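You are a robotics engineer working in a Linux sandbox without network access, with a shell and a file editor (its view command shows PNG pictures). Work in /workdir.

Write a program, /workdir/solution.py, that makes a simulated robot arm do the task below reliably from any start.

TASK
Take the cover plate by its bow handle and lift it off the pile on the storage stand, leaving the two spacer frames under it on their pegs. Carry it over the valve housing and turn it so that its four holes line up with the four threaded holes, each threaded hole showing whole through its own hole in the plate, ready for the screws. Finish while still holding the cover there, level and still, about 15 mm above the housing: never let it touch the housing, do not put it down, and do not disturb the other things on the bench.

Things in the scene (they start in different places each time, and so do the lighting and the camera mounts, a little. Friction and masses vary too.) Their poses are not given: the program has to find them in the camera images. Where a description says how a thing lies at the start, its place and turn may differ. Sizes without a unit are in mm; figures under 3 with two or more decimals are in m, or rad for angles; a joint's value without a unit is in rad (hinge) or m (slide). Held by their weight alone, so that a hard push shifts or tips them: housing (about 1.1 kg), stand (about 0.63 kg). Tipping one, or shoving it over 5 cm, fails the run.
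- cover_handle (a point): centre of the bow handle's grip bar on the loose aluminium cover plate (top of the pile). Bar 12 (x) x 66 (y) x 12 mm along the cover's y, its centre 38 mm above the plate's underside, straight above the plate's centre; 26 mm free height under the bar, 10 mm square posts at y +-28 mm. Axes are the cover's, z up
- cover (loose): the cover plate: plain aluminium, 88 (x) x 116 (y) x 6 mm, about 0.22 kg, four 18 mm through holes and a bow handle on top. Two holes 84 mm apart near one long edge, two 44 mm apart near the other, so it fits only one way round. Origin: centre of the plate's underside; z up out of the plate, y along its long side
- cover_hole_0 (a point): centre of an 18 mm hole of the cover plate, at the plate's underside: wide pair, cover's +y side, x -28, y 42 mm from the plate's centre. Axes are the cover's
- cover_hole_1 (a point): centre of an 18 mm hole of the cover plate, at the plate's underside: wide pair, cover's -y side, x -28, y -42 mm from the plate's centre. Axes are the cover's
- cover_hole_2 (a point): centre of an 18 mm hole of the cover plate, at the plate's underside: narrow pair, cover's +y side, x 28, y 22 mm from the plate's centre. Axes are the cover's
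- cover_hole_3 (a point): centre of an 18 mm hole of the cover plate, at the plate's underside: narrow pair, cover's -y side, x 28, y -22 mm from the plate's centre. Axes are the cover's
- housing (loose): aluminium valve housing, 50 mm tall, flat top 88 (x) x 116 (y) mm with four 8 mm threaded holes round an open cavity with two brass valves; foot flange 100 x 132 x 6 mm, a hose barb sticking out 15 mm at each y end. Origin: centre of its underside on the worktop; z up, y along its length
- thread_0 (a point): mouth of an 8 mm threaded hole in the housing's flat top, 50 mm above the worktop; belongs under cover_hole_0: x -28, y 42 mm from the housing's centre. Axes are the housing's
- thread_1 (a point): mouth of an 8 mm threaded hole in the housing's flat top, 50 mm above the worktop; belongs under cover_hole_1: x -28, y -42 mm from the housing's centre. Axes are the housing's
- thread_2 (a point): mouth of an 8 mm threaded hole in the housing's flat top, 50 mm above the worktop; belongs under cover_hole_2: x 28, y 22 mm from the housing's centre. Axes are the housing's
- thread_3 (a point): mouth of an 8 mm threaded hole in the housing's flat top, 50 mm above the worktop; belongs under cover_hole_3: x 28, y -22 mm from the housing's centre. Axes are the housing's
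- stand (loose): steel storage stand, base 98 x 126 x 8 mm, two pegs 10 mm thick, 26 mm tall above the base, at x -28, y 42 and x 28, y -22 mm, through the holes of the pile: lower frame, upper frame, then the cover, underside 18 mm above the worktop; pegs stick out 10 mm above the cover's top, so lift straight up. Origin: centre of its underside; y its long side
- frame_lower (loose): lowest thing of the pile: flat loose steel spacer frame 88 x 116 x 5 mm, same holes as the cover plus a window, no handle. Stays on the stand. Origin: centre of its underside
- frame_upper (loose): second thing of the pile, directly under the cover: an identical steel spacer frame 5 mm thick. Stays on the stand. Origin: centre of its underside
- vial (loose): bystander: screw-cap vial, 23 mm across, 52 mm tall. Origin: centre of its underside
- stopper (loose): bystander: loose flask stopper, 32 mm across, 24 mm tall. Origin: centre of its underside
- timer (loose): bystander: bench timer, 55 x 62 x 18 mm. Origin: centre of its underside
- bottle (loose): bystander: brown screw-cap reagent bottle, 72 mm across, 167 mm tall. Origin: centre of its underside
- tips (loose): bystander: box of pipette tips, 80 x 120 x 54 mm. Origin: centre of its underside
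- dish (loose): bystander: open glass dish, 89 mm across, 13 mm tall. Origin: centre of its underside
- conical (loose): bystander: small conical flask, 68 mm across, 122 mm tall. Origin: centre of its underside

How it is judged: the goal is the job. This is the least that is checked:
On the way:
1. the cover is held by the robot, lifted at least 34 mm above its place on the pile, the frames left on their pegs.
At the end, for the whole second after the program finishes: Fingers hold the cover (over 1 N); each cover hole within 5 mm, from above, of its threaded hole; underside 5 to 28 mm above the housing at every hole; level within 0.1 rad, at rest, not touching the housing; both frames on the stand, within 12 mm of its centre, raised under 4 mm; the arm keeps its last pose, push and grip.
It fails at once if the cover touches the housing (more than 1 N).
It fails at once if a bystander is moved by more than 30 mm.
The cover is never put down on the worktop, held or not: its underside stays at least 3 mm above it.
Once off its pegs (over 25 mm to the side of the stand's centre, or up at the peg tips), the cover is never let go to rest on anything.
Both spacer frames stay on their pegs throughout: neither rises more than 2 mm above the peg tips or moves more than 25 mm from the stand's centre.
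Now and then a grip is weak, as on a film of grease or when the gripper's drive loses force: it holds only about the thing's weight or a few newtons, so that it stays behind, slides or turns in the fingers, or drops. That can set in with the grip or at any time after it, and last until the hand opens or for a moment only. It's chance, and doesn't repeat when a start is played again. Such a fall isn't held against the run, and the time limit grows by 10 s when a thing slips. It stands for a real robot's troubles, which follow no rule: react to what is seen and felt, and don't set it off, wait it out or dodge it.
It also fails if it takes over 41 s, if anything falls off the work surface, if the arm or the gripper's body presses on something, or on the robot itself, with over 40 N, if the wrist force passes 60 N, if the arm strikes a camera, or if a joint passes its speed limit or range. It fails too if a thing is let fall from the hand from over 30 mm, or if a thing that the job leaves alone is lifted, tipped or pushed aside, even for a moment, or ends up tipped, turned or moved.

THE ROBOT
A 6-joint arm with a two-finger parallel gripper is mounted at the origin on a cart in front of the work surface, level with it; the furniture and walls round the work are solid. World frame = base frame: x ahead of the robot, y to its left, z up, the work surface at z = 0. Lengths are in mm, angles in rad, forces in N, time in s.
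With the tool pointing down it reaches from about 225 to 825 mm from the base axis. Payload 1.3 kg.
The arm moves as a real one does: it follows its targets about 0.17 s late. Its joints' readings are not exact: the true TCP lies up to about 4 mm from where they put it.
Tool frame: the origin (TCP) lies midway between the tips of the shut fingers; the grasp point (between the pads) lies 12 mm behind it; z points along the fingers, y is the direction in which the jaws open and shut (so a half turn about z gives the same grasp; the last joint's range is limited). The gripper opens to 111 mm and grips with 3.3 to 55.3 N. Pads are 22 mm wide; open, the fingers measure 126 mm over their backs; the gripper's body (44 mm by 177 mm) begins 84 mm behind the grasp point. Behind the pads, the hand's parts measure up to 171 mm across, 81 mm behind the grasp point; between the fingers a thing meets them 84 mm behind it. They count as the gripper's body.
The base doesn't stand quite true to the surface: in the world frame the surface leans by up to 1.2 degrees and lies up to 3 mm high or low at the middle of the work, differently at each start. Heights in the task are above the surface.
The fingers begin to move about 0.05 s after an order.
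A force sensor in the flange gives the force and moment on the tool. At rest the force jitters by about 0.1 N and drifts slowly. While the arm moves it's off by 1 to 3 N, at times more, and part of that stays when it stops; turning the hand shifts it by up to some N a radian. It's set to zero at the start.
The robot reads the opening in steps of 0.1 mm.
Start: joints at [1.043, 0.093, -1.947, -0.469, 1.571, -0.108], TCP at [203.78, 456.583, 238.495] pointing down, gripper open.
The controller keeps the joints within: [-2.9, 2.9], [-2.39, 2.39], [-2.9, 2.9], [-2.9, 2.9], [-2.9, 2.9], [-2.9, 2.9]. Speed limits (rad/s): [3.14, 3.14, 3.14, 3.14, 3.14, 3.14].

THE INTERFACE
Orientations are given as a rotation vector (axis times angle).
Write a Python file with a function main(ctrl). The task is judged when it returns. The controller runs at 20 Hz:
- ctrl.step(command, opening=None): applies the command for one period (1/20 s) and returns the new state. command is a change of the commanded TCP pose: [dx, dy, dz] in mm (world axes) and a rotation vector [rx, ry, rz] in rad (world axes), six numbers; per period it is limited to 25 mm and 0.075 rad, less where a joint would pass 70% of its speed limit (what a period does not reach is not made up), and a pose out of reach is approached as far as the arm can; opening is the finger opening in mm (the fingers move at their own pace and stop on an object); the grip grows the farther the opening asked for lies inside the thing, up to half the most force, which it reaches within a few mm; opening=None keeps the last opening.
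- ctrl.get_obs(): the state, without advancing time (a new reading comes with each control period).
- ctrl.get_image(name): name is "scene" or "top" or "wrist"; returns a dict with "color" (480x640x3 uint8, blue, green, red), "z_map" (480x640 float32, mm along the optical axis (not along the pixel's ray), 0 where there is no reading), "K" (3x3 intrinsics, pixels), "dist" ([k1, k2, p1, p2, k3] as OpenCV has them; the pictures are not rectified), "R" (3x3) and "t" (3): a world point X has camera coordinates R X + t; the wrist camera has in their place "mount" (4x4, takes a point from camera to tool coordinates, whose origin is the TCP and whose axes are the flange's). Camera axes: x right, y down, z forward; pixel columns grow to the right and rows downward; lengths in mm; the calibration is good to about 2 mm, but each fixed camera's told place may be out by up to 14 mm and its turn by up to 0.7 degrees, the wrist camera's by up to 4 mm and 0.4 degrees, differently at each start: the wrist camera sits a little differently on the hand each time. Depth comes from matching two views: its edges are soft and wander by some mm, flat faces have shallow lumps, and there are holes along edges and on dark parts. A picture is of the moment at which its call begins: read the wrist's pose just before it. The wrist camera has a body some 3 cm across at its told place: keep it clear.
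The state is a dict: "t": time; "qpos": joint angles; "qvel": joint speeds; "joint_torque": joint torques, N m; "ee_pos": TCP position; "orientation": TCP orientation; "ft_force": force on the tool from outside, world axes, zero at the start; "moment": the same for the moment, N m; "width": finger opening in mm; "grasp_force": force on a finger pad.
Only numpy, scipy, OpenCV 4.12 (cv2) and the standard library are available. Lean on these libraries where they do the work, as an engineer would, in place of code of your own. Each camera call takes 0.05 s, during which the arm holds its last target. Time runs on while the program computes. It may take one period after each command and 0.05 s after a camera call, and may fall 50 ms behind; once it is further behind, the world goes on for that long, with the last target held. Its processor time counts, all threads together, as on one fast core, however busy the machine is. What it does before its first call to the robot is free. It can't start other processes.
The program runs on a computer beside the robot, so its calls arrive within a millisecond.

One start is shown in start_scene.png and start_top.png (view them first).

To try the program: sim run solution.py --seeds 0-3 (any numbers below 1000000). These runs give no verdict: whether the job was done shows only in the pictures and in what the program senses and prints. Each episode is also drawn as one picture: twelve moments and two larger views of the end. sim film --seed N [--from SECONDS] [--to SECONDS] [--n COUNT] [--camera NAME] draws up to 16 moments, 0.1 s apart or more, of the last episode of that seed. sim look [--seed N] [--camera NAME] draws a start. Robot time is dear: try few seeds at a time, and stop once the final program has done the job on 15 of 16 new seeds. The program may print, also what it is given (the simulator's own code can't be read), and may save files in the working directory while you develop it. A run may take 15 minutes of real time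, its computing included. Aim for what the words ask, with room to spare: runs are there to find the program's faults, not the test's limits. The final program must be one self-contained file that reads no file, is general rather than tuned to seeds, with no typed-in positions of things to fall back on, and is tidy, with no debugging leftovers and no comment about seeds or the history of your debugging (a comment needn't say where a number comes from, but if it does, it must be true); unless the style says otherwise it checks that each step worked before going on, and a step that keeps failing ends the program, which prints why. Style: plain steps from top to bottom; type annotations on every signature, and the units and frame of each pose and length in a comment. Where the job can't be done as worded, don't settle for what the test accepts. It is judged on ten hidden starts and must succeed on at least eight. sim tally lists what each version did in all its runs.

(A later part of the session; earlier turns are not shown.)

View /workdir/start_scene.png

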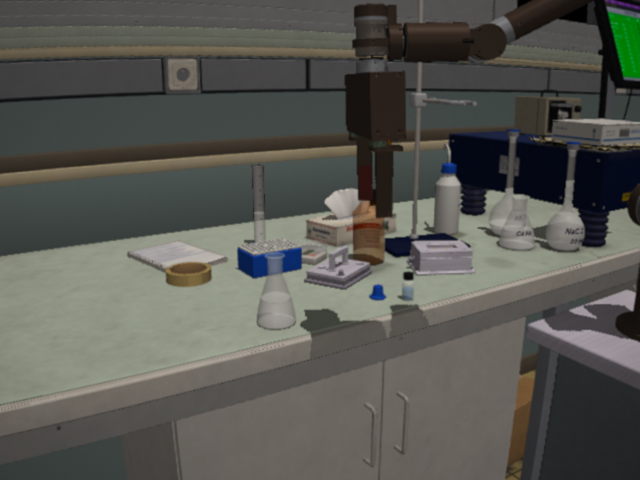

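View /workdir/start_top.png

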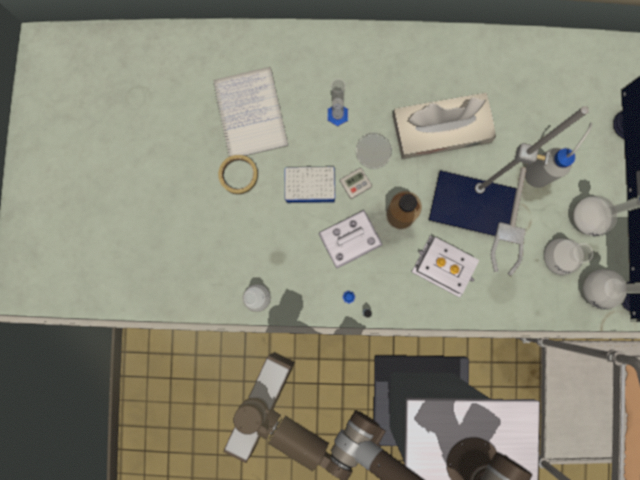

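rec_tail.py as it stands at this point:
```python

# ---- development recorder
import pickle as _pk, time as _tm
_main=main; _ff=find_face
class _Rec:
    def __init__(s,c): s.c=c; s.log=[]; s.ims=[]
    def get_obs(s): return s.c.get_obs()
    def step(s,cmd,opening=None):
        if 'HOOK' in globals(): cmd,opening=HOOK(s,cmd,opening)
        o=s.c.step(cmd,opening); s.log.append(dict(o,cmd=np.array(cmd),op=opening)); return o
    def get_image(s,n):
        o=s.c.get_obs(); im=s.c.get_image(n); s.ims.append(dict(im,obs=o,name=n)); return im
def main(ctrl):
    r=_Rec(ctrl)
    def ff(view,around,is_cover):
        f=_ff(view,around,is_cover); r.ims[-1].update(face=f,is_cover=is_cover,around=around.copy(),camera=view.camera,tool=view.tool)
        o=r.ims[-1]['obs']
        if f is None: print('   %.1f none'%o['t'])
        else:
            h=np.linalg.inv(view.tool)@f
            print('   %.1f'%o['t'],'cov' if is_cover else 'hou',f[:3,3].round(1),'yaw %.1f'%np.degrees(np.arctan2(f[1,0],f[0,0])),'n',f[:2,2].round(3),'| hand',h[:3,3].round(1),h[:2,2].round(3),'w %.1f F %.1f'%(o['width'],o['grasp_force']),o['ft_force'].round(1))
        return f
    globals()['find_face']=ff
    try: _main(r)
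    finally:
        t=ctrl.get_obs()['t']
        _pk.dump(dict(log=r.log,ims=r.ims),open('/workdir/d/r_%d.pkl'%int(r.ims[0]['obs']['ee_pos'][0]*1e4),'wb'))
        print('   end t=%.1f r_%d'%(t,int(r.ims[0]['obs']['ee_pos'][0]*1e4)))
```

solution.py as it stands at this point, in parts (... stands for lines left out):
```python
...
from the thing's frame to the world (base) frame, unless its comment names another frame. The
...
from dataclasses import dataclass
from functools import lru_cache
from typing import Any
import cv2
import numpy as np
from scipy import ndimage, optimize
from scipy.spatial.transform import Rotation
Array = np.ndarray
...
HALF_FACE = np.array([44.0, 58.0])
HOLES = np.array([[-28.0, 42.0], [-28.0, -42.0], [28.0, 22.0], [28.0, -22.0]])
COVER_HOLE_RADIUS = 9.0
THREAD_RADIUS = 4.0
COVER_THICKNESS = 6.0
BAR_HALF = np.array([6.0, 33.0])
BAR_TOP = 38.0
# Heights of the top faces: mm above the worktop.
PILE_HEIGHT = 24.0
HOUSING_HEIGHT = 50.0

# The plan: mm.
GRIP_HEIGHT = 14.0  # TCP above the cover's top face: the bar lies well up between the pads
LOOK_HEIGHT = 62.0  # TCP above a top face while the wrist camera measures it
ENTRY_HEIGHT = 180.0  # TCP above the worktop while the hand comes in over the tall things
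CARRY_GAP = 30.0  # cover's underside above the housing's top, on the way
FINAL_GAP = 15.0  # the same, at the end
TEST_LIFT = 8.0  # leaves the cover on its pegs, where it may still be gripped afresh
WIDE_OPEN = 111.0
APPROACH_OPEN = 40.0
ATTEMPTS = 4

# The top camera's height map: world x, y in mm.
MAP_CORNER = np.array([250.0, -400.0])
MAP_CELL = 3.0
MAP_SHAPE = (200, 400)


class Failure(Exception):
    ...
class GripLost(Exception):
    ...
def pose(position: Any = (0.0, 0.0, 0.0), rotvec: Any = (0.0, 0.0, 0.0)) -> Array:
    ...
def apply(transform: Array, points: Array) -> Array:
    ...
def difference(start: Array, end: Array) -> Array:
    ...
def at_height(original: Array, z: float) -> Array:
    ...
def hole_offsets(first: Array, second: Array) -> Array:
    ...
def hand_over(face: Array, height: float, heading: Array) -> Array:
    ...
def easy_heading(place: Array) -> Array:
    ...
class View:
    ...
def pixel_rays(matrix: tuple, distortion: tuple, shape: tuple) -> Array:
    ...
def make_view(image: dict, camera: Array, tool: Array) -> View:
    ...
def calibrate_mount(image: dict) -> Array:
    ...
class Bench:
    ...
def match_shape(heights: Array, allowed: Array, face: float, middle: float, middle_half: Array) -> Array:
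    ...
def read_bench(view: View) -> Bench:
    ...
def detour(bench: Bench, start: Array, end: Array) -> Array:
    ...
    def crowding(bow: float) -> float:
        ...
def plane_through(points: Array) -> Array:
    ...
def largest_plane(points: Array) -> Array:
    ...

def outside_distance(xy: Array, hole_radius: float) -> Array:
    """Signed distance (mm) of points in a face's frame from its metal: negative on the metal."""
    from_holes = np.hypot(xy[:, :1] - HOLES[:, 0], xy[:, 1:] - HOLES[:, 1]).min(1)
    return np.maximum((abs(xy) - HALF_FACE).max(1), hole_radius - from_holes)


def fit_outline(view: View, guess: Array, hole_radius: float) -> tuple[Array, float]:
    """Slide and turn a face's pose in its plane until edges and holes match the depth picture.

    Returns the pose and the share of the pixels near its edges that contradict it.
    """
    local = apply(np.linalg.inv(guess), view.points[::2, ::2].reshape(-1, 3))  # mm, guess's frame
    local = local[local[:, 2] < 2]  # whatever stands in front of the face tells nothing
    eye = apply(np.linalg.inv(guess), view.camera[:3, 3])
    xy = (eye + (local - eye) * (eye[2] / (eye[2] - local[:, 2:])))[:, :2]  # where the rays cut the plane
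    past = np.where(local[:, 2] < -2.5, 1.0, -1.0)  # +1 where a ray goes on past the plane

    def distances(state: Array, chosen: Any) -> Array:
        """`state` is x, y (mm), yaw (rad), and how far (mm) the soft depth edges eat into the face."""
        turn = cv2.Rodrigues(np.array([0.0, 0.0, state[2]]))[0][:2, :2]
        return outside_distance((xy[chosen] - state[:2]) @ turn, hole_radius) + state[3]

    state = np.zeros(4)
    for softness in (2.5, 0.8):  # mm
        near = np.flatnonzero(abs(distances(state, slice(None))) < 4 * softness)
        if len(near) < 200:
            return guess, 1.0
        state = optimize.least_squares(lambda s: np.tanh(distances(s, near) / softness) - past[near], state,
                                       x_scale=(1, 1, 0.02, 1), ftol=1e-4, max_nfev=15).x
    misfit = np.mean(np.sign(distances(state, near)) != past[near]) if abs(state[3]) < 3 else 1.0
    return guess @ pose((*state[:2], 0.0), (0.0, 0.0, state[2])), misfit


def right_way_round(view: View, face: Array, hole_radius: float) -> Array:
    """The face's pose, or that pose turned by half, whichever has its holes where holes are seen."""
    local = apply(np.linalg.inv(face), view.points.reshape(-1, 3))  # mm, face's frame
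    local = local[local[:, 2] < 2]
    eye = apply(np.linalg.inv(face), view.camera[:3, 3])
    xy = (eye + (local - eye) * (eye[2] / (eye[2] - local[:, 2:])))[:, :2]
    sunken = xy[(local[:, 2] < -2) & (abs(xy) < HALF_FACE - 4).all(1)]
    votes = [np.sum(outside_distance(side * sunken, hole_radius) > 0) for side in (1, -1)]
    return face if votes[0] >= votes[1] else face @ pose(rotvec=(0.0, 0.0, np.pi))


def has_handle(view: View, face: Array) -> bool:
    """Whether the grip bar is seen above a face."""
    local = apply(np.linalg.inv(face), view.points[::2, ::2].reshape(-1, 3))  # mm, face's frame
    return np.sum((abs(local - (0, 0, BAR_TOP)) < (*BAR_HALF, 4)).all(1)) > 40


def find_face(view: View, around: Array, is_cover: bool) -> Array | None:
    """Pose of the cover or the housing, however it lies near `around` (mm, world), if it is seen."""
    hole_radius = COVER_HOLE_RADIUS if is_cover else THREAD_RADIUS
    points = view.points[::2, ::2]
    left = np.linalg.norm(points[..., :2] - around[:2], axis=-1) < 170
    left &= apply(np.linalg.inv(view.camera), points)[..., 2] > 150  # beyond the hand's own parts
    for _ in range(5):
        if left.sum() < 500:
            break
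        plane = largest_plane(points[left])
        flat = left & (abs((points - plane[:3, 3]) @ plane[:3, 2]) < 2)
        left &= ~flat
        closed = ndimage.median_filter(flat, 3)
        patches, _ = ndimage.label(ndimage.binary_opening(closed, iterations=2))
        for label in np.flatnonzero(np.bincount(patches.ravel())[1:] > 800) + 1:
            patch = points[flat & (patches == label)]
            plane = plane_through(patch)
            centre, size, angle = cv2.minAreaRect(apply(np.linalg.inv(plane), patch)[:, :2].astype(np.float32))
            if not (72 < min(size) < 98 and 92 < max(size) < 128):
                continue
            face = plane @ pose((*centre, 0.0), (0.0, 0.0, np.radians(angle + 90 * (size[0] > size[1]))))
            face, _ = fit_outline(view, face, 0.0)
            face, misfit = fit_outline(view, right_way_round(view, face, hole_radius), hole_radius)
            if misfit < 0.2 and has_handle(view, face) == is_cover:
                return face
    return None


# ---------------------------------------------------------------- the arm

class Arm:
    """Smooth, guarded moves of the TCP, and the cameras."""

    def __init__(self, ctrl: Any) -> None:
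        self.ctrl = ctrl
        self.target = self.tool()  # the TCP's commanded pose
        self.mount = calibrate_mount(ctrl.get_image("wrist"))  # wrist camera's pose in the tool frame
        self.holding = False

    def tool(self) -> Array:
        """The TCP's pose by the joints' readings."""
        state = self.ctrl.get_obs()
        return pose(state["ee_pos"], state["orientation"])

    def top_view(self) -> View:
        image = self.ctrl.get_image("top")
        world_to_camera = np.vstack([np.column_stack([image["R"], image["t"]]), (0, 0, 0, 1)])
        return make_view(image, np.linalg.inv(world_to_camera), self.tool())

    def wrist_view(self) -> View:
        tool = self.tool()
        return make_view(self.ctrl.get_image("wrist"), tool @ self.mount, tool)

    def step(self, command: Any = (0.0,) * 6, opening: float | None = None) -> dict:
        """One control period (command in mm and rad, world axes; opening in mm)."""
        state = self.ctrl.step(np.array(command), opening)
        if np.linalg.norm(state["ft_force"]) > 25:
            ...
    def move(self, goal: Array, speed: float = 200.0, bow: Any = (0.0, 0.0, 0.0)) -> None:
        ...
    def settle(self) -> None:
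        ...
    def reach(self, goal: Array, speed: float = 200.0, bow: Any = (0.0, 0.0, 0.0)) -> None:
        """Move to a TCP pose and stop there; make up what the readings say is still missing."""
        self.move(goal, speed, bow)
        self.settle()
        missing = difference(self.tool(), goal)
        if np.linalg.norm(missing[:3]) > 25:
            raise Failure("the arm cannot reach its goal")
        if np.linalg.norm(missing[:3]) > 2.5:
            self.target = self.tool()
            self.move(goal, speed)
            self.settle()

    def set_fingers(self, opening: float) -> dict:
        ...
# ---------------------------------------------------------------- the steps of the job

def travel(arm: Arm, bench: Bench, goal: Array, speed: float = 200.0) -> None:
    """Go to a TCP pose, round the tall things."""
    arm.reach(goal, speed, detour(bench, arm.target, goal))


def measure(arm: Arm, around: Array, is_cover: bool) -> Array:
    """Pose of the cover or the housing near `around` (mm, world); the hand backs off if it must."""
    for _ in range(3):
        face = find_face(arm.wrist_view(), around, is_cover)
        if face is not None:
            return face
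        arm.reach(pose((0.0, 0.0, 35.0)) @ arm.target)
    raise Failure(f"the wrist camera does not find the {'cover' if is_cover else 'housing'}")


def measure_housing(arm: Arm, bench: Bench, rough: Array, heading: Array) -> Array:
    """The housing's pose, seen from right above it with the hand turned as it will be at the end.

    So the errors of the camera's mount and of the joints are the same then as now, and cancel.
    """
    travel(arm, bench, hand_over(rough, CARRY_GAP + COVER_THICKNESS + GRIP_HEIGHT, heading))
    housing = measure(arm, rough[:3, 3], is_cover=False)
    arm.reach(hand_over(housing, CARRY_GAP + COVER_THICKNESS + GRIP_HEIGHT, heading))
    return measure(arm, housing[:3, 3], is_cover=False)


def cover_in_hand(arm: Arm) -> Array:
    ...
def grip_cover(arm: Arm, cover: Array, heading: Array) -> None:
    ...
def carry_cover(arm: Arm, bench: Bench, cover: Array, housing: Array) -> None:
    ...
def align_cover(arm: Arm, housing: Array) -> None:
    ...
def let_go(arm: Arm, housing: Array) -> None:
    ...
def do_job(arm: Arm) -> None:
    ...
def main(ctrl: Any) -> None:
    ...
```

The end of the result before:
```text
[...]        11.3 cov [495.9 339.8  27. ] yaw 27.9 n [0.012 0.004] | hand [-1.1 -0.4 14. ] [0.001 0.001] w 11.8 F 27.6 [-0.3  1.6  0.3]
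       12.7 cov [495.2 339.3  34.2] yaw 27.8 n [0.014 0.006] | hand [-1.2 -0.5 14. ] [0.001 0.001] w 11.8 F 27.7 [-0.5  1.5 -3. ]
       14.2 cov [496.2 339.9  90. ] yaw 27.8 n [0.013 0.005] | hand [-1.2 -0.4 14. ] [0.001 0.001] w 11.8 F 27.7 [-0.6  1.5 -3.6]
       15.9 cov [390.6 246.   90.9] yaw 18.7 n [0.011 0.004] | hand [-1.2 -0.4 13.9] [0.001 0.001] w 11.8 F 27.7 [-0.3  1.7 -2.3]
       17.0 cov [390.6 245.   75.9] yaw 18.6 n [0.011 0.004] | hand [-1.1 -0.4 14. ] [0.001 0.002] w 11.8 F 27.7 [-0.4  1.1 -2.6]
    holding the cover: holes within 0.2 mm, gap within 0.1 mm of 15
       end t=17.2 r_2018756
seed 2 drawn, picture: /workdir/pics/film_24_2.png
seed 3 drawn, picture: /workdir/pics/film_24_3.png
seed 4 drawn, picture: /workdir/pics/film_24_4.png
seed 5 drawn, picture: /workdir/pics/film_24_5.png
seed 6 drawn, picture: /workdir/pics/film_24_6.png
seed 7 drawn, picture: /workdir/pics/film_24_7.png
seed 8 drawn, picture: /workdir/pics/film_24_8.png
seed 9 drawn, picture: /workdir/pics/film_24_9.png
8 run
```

```bash
cd /workdir; mkdir -p L; time (for s in $(seq 12 71); do p=$(sim look --seed $s --camera top | awk '{print $2}'); mv $p L/$s.png; done); python3 -c "
import cv2,numpy as np
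ims=[]
for n in [f'L/{s}.png' for s in range(12,72)]+['start_top.png','pics/look_7.png','pics/look_8.png']:
    I=cv2.resize(cv2.imread(n)[130:340,210:550],None,fx=.75,fy=.75);cv2.putText(I,n[-8:-4],(2,14),0,.5,(0,0,255),2);ims.append(I)
cv2.imwrite('m.png',np.vstack([np.hstack(ims[i:i+7]) for i in range(0,63,7)]))"
```

View /workdir/m.png

```text

real	5m51.300s
user	0m2.084s
sys	0m0.581s
```

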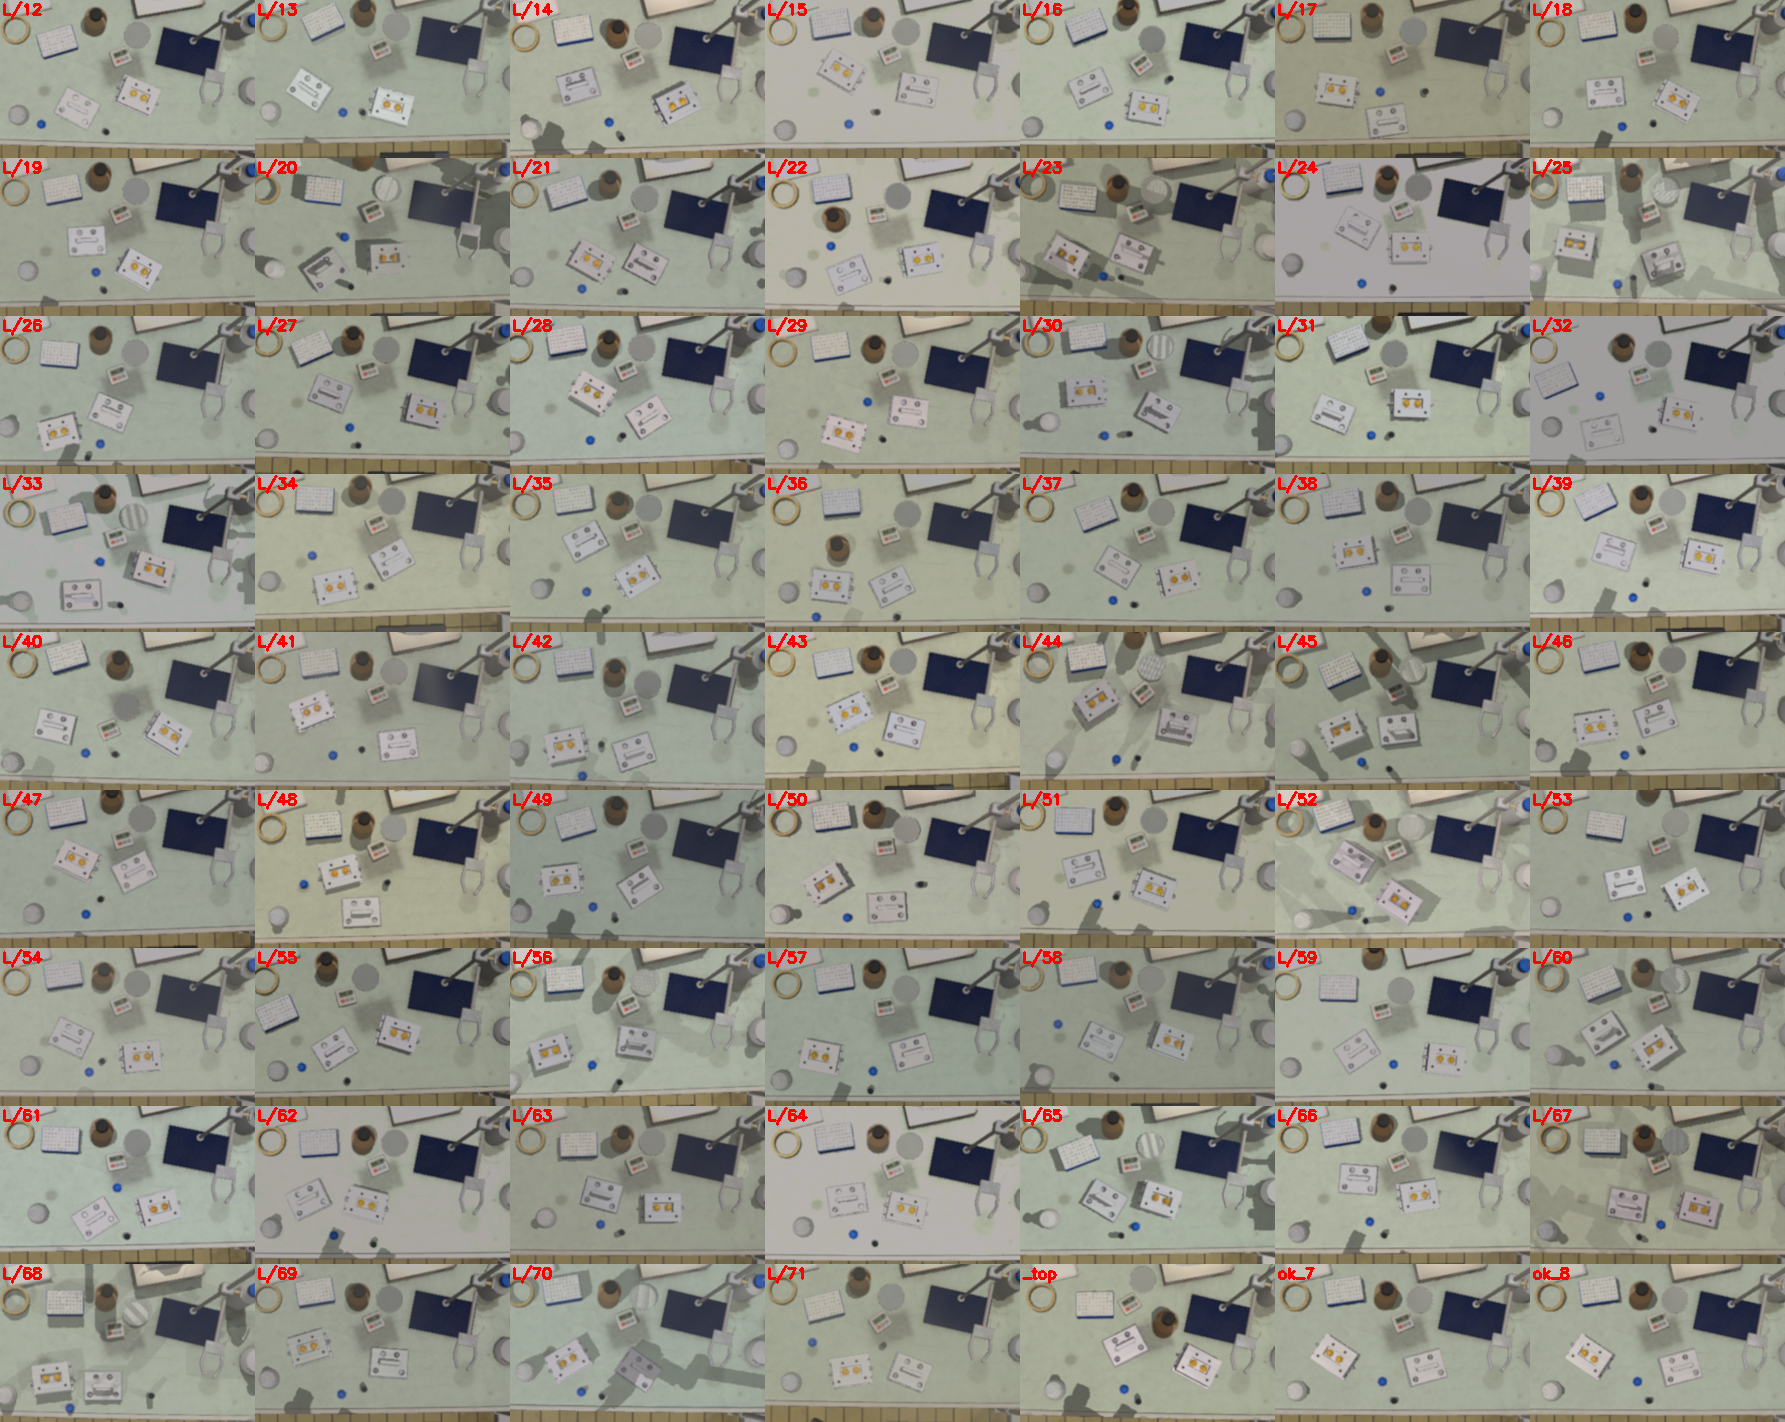

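```bash
cd /workdir; python3 - <<'E'
s=open('solution.py').read()
def rep(a,b):
    global s
    assert s.count(a)==1,a
    s=s.replace(a,b)
rep('''ENTRY_HEIGHT = 180.0  # TCP above the worktop while the hand comes in over the tall things
''','''ENTRY_HEIGHT = 190.0  # TCP above the worktop while the hand comes in over the tall things
''')
rep('''TEST_LIFT = 8.0  # leaves the cover on its pegs, where it may still be gripped afresh
WIDE_OPEN = 111.0
APPROACH_OPEN = 40.0
ATTEMPTS = 4
''','''TRAVEL_HEIGHT = CARRY_GAP + COVER_THICKNESS + GRIP_HEIGHT  # TCP above the housing's top, on the way
TEST_LIFT = 8.0  # leaves the cover on its pegs, where it may still be gripped afresh
OPENING = 40.0  # wide enough for the bar, narrow enough to pass the bystanders
ATTEMPTS = 4
''')
rep('''def fit_outline(view''','''def cut_plane(view: View, face: Array) -> tuple[Array, Array]:
    """Where the pixels' rays cut a face's plane (x, y), and how far below it they end.

    Both are in mm, in the face's frame. Rays stopped in front of the plane are left out.
    """
    to_face = np.linalg.inv(face)
    points, eye = apply(to_face, view.points[::2, ::2].reshape(-1, 3)), apply(to_face, view.camera[:3, 3])
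    points = points[points[:, 2] < 2]
    return (eye + (points - eye) * (eye[2] / (eye[2] - points[:, 2:])))[:, :2], -points[:, 2]


def fit_outline(view''')
a=s.index("    local = apply(np.linalg.inv(guess)");b=s.index("    def distances")
s=s[:a]+'''    xy, below = cut_plane(view, guess)
    past = np.where(below > 2.5, 1.0, -1.0)  # +1 where a ray goes on past the plane

'''+s[b:]
a=s.index("    local = apply(np.linalg.inv(face), view.points.reshape");b=s.index("    votes =")
s=s[:a]+'''    xy, below = cut_plane(view, face)
    sunken = xy[(below > 2) & (abs(xy) < HALF_FACE - 4).all(1)]
'''+s[b:]
rep('''        closed = ndimage.median_filter(flat, 3)
        patches, _ = ndimage.label(ndimage.binary_opening(closed, iterations=2))
''','''        patches, _ = ndimage.label(ndimage.binary_opening(ndimage.median_filter(flat, 3), iterations=2))
''')
rep('''    return None


# ---------------------------------------------------------------- the arm''','''    return None


def thread_shift(view: View, housing: Array) -> Array | None:
    """How far (x, y; mm in the housing's frame) a threaded hole is seen from where it should be.

    It is the one most nearly under the camera, which shows as a dark spot through the cover's hole.
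    """
    eye = apply(np.linalg.inv(housing), view.camera[:3, 3])
    thread = HOLES[np.linalg.norm(HOLES - eye[:2], axis=1).argmin()]
    grid = np.mgrid[-9:9.1:0.25, -9:9.1:0.25].reshape(2, -1).T
    seen = apply(np.linalg.inv(view.camera) @ housing, np.column_stack([thread + grid, np.zeros(len(grid))]))
    pixels = cv2.projectPoints(seen, np.zeros(3), np.zeros(3), view.matrix, view.distortion)[0][:, 0]
    grey = ndimage.map_coordinates(view.color.mean(-1), pixels.T[::-1], order=1, mode="nearest")
    darkest, usual = grey.min(), np.median(grey)
    if darkest > 0.7 * usual:
        return None
    return grid[grey < darkest + 0.25 * (usual - darkest)].mean(0)


# ---------------------------------------------------------------- the arm''')
rep('''        if np.linalg.norm(missing[:3]) > 25:
''','''        if np.linalg.norm(missing[:3]) > 25 or np.linalg.norm(missing[3:]) > 0.15:
''')
rep('''    def top_view(self) -> View:
''','''    def top_view(self) -> View:
        """A picture from the fixed camera above the bench."""
''')
rep('''    def wrist_view(self) -> View:
''','''    def wrist_view(self) -> View:
        """A picture from the camera on the hand."""
''')
a=s.index("def measure_housing");b=s.index("def main(")
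s=s[:a]+'''def measure_housing(arm: Arm, bench: Bench) -> Array:
    """The housing's pose, seen from right above it with the hand turned as it will be at the end.

    So the errors of the camera's mount and of the joints are the same then as now, and cancel.
    """
    heading = easy_heading(bench.housing)
    travel(arm, bench, hand_over(bench.housing, TRAVEL_HEIGHT, heading))
    housing = measure(arm, is_cover=False)
    arm.reach(hand_over(housing, TRAVEL_HEIGHT, heading))
    return measure(arm, is_cover=False)


def cover_in_hand(arm: Arm) -> Array:
    """The held cover's pose in the tool frame."""
    for _ in range(3):
        view = arm.wrist_view()
        cover = find_face(view, is_cover=True)
        if cover is not None:
            return np.linalg.inv(view.tool) @ cover
        arm.settle()
    raise Failure("the fingers hold something, but the wrist camera does not show the cover")


def grip_cover(arm: Arm, side: float) -> None:
    """Take the cover by its bar, the camera over its +y or -y end (`side`), and prove the grip."""
    cover = measure(arm, is_cover=True)
    if cover[2, 2] < np.cos(0.8):
        raise Failure("the cover stands too steeply to be taken by its handle")
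    heading = side * cover[:3, 1]
    arm.reach(hand_over(cover, LOOK_HEIGHT, heading))
    cover = measure(arm, is_cover=True)
    grip = hand_over(cover, GRIP_HEIGHT, heading)
    arm.reach(grip, speed=60.0)

    state = arm.set_fingers(0.0)
    if abs(state["width"] - 2 * BAR_HALF[0]) > 3 or state["grasp_force"] < 15:
        raise GripLost(f"the fingers shut to {state['width']:.1f} mm with {state['grasp_force']:.1f} N")
    arm.holding = True

    before = cover_in_hand(arm)
    arm.reach(pose((0.0, 0.0, TEST_LIFT)) @ grip, speed=25.0)
    lag = abs(hole_offsets(cover_in_hand(arm), before)[:, 2].mean())
    if lag > 2:
        arm.reach(grip, speed=25.0)
        raise GripLost(f"the cover lagged {lag:.1f} mm behind the hand")


def lift_cover(arm: Arm, housing: Array) -> Array:
    """Lift straight up until the whole cover is well above the housing's top.

    Returns the cover's pose in the tool frame.
    """
    corners = np.array([(x, y, -1) for x in (-1, 1) for y in (-1, 1)]) * (*HALF_FACE, COVER_THICKNESS)
    for _ in range(4):
        held = cover_in_hand(arm)
        shortfall = CARRY_GAP - apply(np.linalg.inv(housing) @ arm.tool() @ held, corners)[:, 2].min()
        if shortfall < 5:
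            return held
        arm.reach(pose(shortfall * housing[:3, 2]) @ arm.target, speed=80.0)
    raise Failure("the cover does not rise with the hand")


def align_cover(arm: Arm, housing: Array) -> None:
    """Bring the cover down to its place, and correct until it is seen to stay there."""
    held = cover_in_hand(arm)
    for _ in range(6):
        goal = housing @ pose((0.0, 0.0, FINAL_GAP + COVER_THICKNESS))
        arm.target = arm.tool()  # so the move also makes up for what the arm is short of its target
        arm.reach(goal @ np.linalg.inv(held), speed=40.0)
        held = cover_in_hand(arm)
        offsets = hole_offsets(arm.tool() @ held, goal)
        aside, off_height = np.hypot(*offsets[:, :2].T).max(), abs(offsets[:, 2]).max()
        if aside > 1.2 or off_height > 2:
            continue
        shift = thread_shift(arm.wrist_view(), housing)
        arm.step()
        if shift is None:
            raise Failure("no threaded hole shows through the cover")
        if np.linalg.norm(shift) < 2:
            print(f"done: holes within {aside:.1f} mm, gap {FINAL_GAP:.0f} +- {off_height:.1f} mm, "
                  f"thread seen {np.linalg.norm(shift):.1f} mm from where expected")
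            return
        housing = housing @ pose((*shift, 0.0))
    raise Failure(f"the cover does not settle in place ({aside:.1f} mm aside, {off_height:.1f} mm off height)")


def clear_hand(arm: Arm, housing: Array) -> None:
    """After a failed grip: open the hand and lift it to where it can look for the cover."""
    arm.holding = False
    arm.settle()
    arm.set_fingers(OPENING)
    arm.reach(at_height(arm.target, housing[2, 3] + COVER_THICKNESS + LOOK_HEIGHT))


def do_job(arm: Arm) -> None:
    """The whole job; raises Failure if a step cannot be done."""
    # 1. Find both parts roughly, from above.
    arm.step(opening=OPENING)
    bench = read_bench(arm.top_view())

    # 2. Come in over the nearer part. From there on the hand stays low, under what hangs overhead.
    nearer = min(bench.cover, bench.housing, key=lambda part: np.linalg.norm(part[:2, 3] - arm.target[:2, 3]))
    entry = hand_over(nearer, 0.0, easy_heading(nearer))
    arm.reach(at_height(entry, ENTRY_HEIGHT), speed=250.0)
    arm.move(at_height(entry, HOUSING_HEIGHT + TRAVEL_HEIGHT))

    # 3. Measure the housing.
    housing = measure_housing(arm, bench)
    side = np.sign(arm.target[:3, 0] @ housing[:3, 1])  # +1: the camera is over the housing's +y end

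    # 4. Go to the pile.
    over_pile = hand_over(bench.cover, 0.0, easy_heading(bench.cover))
    travel(arm, bench, at_height(over_pile, HOUSING_HEIGHT + TRAVEL_HEIGHT))

    # 5. Grip, lift, carry and align the cover; if it slips away, find it and start again.
    over_housing = housing @ pose((0.0, 0.0, CARRY_GAP + COVER_THICKNESS))
    for _ in range(ATTEMPTS):
        try:
            grip_cover(arm, side)
            held = lift_cover(arm, housing)
            travel(arm, bench, over_housing @ np.linalg.inv(held), speed=150.0)
            align_cover(arm, housing)
            return
        except GripLost as reason:
            print(f"gripping again: {reason}")
            clear_hand(arm, housing)
    raise Failure(f"the cover slipped away {ATTEMPTS} times")


'''+s[b:]
rep('''def find_face(view: View, around: Array, is_cover: bool) -> Array | None:
    """Pose of the cover or the housing, however it lies near `around` (mm, world), if it is seen."""''','''def find_face(view: View, is_cover: bool) -> Array | None:
    """Pose of the cover or the housing, however it lies below the hand, if it is seen."""''')
rep("points[..., :2] - around[:2]","points[..., :2] - view.tool[:2, 3]")
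rep('''def measure(arm: Arm, around: Array, is_cover: bool) -> Array:
    """Pose of the cover or the housing near `around` (mm, world); the hand backs off if it must."""''','''def measure(arm: Arm, is_cover: bool) -> Array:
    """Pose of the cover or the housing below the hand, which backs off for a wider view if it must."""''')
rep("find_face(arm.wrist_view(), around, is_cover)","find_face(arm.wrist_view(), is_cover)")
open('solution.py','w').write(s)
r=open('rec_tail.py').read().replace('view,around,is_cover','view,is_cover').replace('around=around.copy(),','')
open('rec_tail.py','w').write(r)
E
cat > off2.py <<'E'
import pickle,glob,numpy as np
from solution import *
for f in sorted(glob.glob('d/r_*')):
    D=pickle.load(open(f,'rb'));im=D['ims'][-1]
    hou=[i['face'] for i in D['ims'] if i.get('is_cover')==False][-1]
    v=make_view(im,im['camera'],im['tool']);d=[]
    for i in D['ims'][2:]:
        g=find_face(make_view(i,i['camera'],i['tool']),i['is_cover']);d.append(abs(hole_offsets(g,i['face'])).max())
    print(f,thread_shift(v,hou).round(2),thread_shift(v,hou@pose((3,0,0))).round(2),max(d).round(2))
E
python3 off2.py; cat solution.py rec_tail.py > dev.py; sim run dev.py --seeds 36,40,68
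```

```text
d/r_1990238.pkl [0.26 0.52] [-2.74  0.51] 0.02
d/r_1990876.pkl [0.32 0.57] [-2.69  0.58] 0.03
d/r_1995967.pkl [0.23 0.14] [-2.77  0.08] 0.2
d/r_2005033.pkl [0.36 0.52] [-2.63  0.53] 0.05
d/r_2005234.pkl [0.57 0.72] [-2.42  0.72] 0.03
d/r_2011410.pkl [0.13 0.71] [-2.88  0.67] 0.03
d/r_2018756.pkl [0.42 0.35] [-2.58  0.34] 0.03
d/r_2019542.pkl [0.18 0.81] [-2.84  0.8 ] 0.09
d/r_2039461.pkl [0.24 0.34] [-2.79  0.3 ] 0.1
d/r_2047630.pkl [-0.16 -0.47] [-2.9  -0.26] 0.02
seed 36: ran (19.42 s, 2.48 s of it while the program computed)
  peaks (forces smoothed over 0.04 s; joint_speed as a share of its limit): {'wrist_N': 3.34, 'joint_speed': 0.48}
  printed:
       5.5 hou [432.9 428.3  52.9] yaw -7.0 n [ 0.011 -0.003] | hand [ 6.5  5.3 47.4] [-0.001  0.011] w 40.0 F 0.0 [ 0.2 -0.1  0.2]
       6.4 hou [432.7 428.5  53. ] yaw -7.2 n [ 0.011 -0.001] | hand [ 1.5 -1.5 49.8] [0.001 0.001] w 40.0 F 0.0 [-0.   0.1 -0.3]
       8.8 cov [429.7 232.4  27.2] yaw 26.2 n [0.014 0.002] | hand [-5.5  6.4 72.6] [-0.007  0.012] w 40.0 F 0.0 [1.  0.9 0.1]
       9.8 cov [429.8 232.5  27.2] yaw 26.2 n [0.014 0.001] | hand [-1.3  0.2 61.8] [-0.004 -0.001] w 40.0 F 0.0 [ 0.7  1.2 -0.1]
       11.7 cov [429.6 232.5  27.2] yaw 26.1 n [0.013 0.001] | hand [-1.4 -0.4 13.9] [-0.001 -0.001] w 11.7 F 27.6 [1.  0.8 0.2]
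       12.9 cov [428.9 232.   34.5] yaw 26.1 n [0.016 0.001] | hand [-1.4 -0.5 13.9] [-0.002 -0.   ] w 11.7 F 27.6 [ 1.   1.3 -2.9]
       13.1 cov [429.4 232.1  34.9] yaw 26.2 n [0.015 0.001] | hand [-1.4 -0.5 13.9] [-0.002 -0.001] w 11.7 F 27.6 [ 1.   1.2 -2.6]
       14.5 cov [430.  232.3  88.7] yaw 26.3 n [0.015 0.001] | hand [-1.4 -0.4 13.9] [-0.002 -0.001] w 11.7 F 27.6 [ 0.6  0.5 -2.7]
       16.8 cov [432.4 429.7  88.9] yaw -6.9 n [ 0.013 -0.001] | hand [-1.4 -0.5 14. ] [-0.002 -0.   ] w 11.7 F 27.6 [ 0.3  0.1 -2.3]
       17.8 cov [432.5 429.5  74.4] yaw -7.1 n [ 0.011 -0.001] | hand [-1.5 -0.4 14. ] [-0.002 -0.   ] w 11.7 F 27.6 [ 0.4  0.8 -2.3]
    done: holes within 1.1 mm, gap 15 +- 0.2 mm, thread seen 0.5 mm from where expected
       end t=18.1 r_2010666
seed 40: ran (22.7 s, 2.75 s of it while the program computed)
  peaks (forces smoothed over 0.04 s; joint_speed as a share of its limit): {'wrist_N': 2.44, 'joint_speed': 0.28}
  printed:
       7.0 hou [462.6 103.1  53.6] yaw -30.8 n [0.018 0.012] | hand [18.2 10.7 46.1] [0.018 0.009] w 40.0 F 0.0 [ 0.3  0.1 -0. ]
       8.0 hou [462.8 103.6  53.7] yaw -30.6 n [0.018 0.011] | hand [ 0.7 -0.4 49.6] [ 0.002 -0.001] w 40.0 F 0.0 [-0.   0.1  0.5]
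       10.4 cov [479.5 463.5  24.7] yaw -12.3 n [0.016 0.012] | hand [12.2 16.9 74.9] [0.014 0.013] w 40.0 F 0.0 [-0.4 -0.1 -0.1]
       11.5 cov [479.6 463.7  24.8] yaw -12.1 n [0.016 0.012] | hand [ 1.  -1.  61.7] [-0.     0.001] w 40.0 F 0.0 [-0.4 -0.2 -0. ]
       13.3 cov [479.9 464.   24.7] yaw -12.0 n [0.017 0.012] | hand [ 0.6 -0.5 13.9] [-0. -0.] w 11.7 F 27.6 [-0.3 -0.   0.2]
       15.0 cov [481.5 465.1  35. ] yaw -12.1 n [0.012 0.009] | hand [ 0.8 -0.4 13.9] [-0. -0.] w 11.7 F 27.7 [-0.1 -0.6 -2.3]
       15.2 cov [481.6 465.2  35.1] yaw -12.1 n [0.012 0.01 ] | hand [ 0.7 -0.4 13.9] [ 0. -0.] w 11.7 F 27.7 [ 0.1 -0.3 -2. ]
       16.9 cov [481.8 466.7  85.6] yaw -12.1 n [0.012 0.009] | hand [ 0.8 -0.3 13.9] [-0. -0.] w 11.7 F 27.7 [ 0.1 -0.1 -2.4]
       20.0 cov [463.9 104.4  90.4] yaw -30.4 n [0.017 0.012] | hand [ 0.9 -0.3 13.8] [-0.001 -0.001] w 11.7 F 27.7 [-0.   0.2 -2.2]
       21.1 cov [463.2 103.6  75. ] yaw -30.6 n [0.019 0.011] | hand [ 0.7 -0.4 13.8] [-0.    -0.001] w 11.7 F 27.7 [ 0.1 -0.3 -2.1]
    done: holes within 0.3 mm, gap 15 +- 0.1 mm, thread seen 0.7 mm from where expected
       end t=21.4 r_2015733
seed 68: ran (20.11 s, 2.71 s of it while the program computed)
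  peaks (forces smoothed over 0.04 s; joint_speed as a share of its limit): {'wrist_N': 2.07, 'joint_speed': 0.41}
  printed:
       5.1 hou [429.6 449.7  53.3] yaw 8.3 n [-0.02   0.001] | hand [ -7.  -24.8  47.1] [ 0.005 -0.019] w 40.0 F 0.0 [-0.2  0.4 -0.2]
       6.3 hou [429.5 449.5  53.3] yaw 8.3 n [-0.019  0.001] | hand [ 0.7 -1.2 49.6] [-0.002  0.002] w 40.0 F 0.0 [ 0.1  0.5 -0.6]
       7.8 cov [408.9 284.2  26.9] yaw 1.1 n [-0.02   0.002] | hand [ -7.6 -20.3  73.1] [ 0.001 -0.019] w 40.0 F 0.0 [ 0.6  0.7 -0.4]
       8.7 cov [408.7 284.2  26.9] yaw 1.2 n [-0.019  0.003] | hand [ 0.1 -1.2 61.9] [0.002 0.001] w 40.0 F 0.0 [ 0.6  0.3 -0.2]
       10.6 cov [408.6 284.3  26.9] yaw 1.1 n [-0.02   0.002] | hand [-0.5 -0.4 14. ] [-0.    -0.001] w 11.8 F 27.6 [-0.1  0.4 -0. ]
       11.8 cov [408.3 283.5  34.3] yaw 1.0 n [-0.019  0.002] | hand [-0.4 -0.3 14. ] [-0.    -0.001] w 11.8 F 27.6 [-0.2  0.6 -1.6]
       12.0 cov [408.8 283.7  34.6] yaw 1.0 n [-0.019  0.003] | hand [-0.4 -0.3 14. ] [ 0.    -0.001] w 11.8 F 27.6 [ 0.1  0.8 -1.9]
       13.4 cov [408.2 283.7  83.1] yaw 1.1 n [-0.019 -0.014] | hand [ 0.  -0.2 19.7] [-0.016 -0.001] w 11.8 F 27.7 [ 0.3  0.8 -1.9]
       14.2 cov [407.9 284.3  90. ] yaw 1.1 n [-0.02  -0.014] | hand [ 0.  -0.2 19.7] [-0.016 -0.001] w 11.8 F 27.6 [ 0.4  0.6 -2.4]
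       16.8 cov [429.  450.4  89.3] yaw 8.2 n [-0.016 -0.003] | hand [-0.1 -0.2 19.8] [-0.016 -0.001] w 11.8 F 27.7 [ 0.   0.2 -1.8]
       17.9 cov [430.1 448.8  74.5] yaw 8.2 n [-0.022  0.004] | hand [-0.  -0.2 19.8] [-0.016 -0.001] w 11.8 F 27.7 [ 0.2  0.5 -1.9]
       18.6 cov [428.8 449.5  74.1] yaw 8.4 n [-0.019  0.001] | hand [-0.  -0.2 19.8] [-0.016 -0.001] w 11.8 F 27.6 [ 0.4  0.5 -1.5]
    done: holes within 0.4 mm, gap 15 +- 0.2 mm, thread seen 0.8 mm from where expected
       end t=18.8 r_2044982
seed 36 drawn, picture: /workdir/pics/film_27_36.png
seed 40 drawn, picture: /workdir/pics/film_27_40.png
seed 68 drawn, picture: /workdir/pics/film_27_68.png
3 run
```

View /workdir/pics/film_27_36.png

View /workdir/pics/film_27_40.png

```bash
cd /workdir; cat > lat.py <<'E'
import pickle,glob,numpy as np
from solution import *
for f in sorted(glob.glob('d/r_*')):
    D=pickle.load(open(f,'rb'));L=D['log'];i=[k for k,o in enumerate(L) if o['grasp_force']>20][0]
    o=L[i-6];T0=pose(o['ee_pos'],o['orientation']);f0=o['ft_force'];R=[]
    for o in L[i-6:]:
        p=(pose(o['ee_pos'],o['orientation'])@[0,0,20,1]-T0@[0,0,20,1])[:3]
        if p[2]>17:break
        R.append([np.hypot(*p[:2]),np.hypot(*(o['ft_force']-f0)[:2])])
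    print(f,np.max(R,0).round(1),'final qvel',abs(L[-1]['qvel']).max().round(4))
E
python3 lat.py
```

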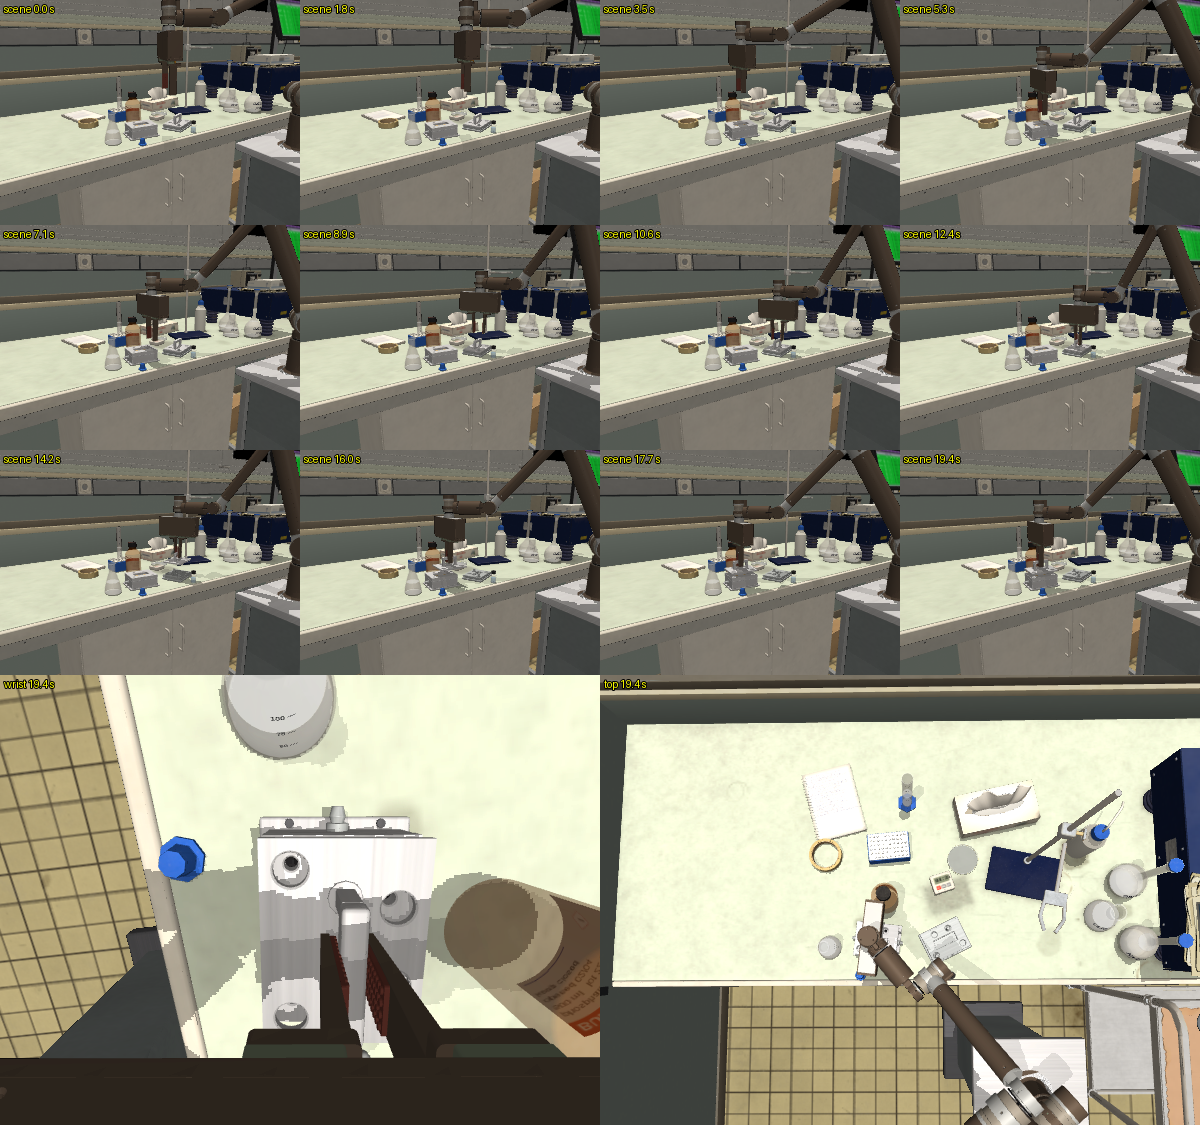

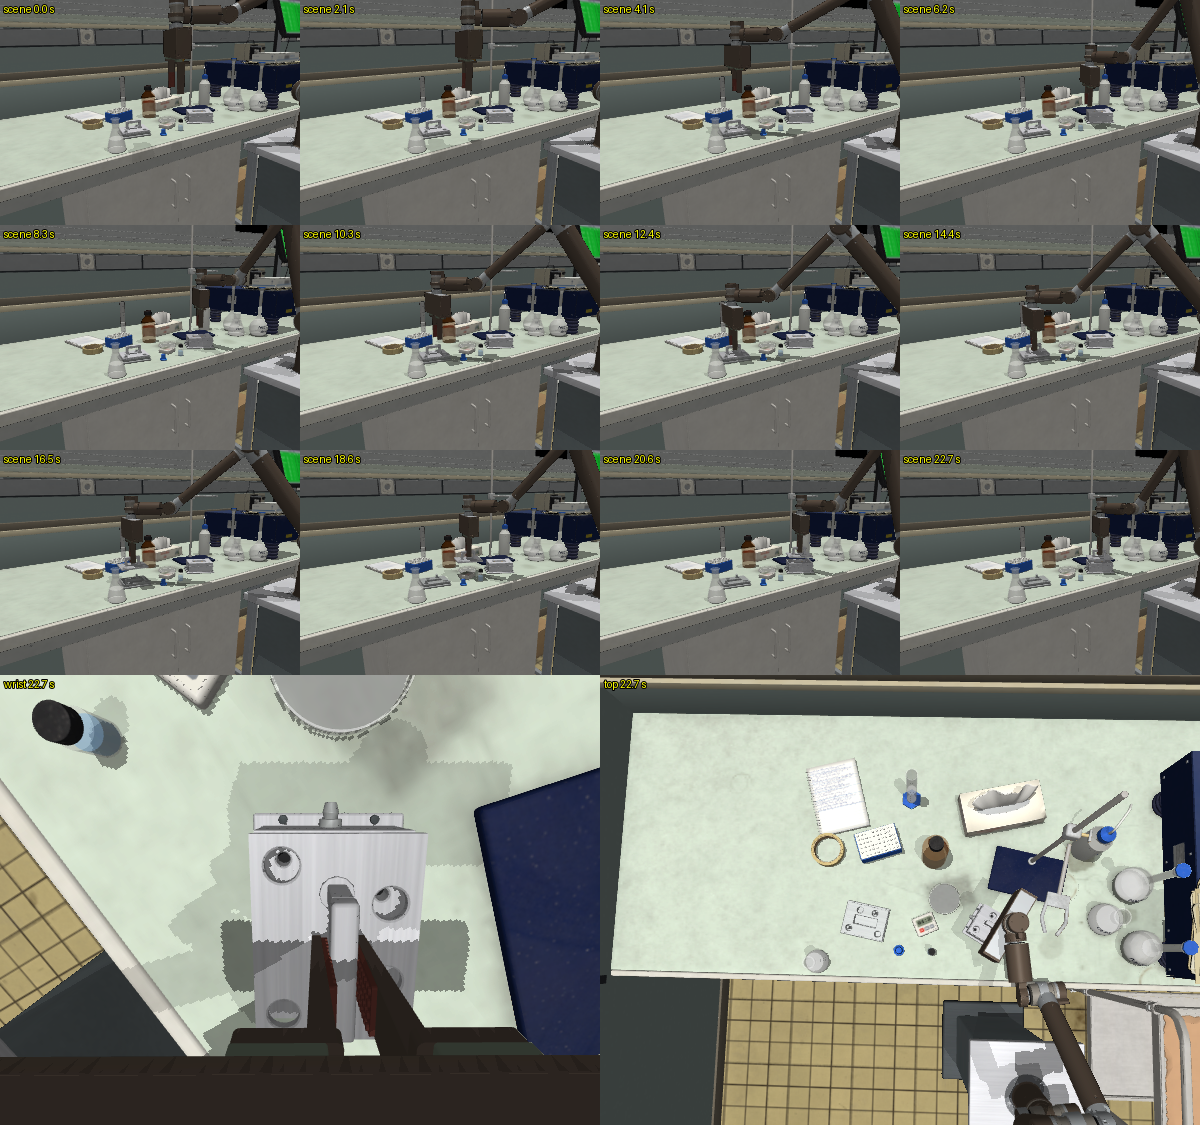

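```text
d/r_1990238.pkl [3.3 1.7] final qvel 0.0039
d/r_1990876.pkl [3.5 0.9] final qvel 0.0046
d/r_1995967.pkl [4.1 1.3] final qvel 0.0066
d/r_2005033.pkl [3.9 1.3] final qvel 0.0062
d/r_2005234.pkl [3.4 2. ] final qvel 0.0038
d/r_2010666.pkl [3.9 1. ] final qvel 0.007
d/r_2011410.pkl [3.5 1.2] final qvel 0.0082
d/r_2015733.pkl [3.6 1.3] final qvel 0.0014
d/r_2018756.pkl [4.  1.1] final qvel 0.005
d/r_2019542.pkl [3.7 1.4] final qvel 0.0074
d/r_2039461.pkl [3.5 1.1] final qvel 0.0047
d/r_2044982.pkl [3.4 1. ] final qvel 0.0025
d/r_2047630.pkl [3.8 0.8] final qvel 0.0048
```

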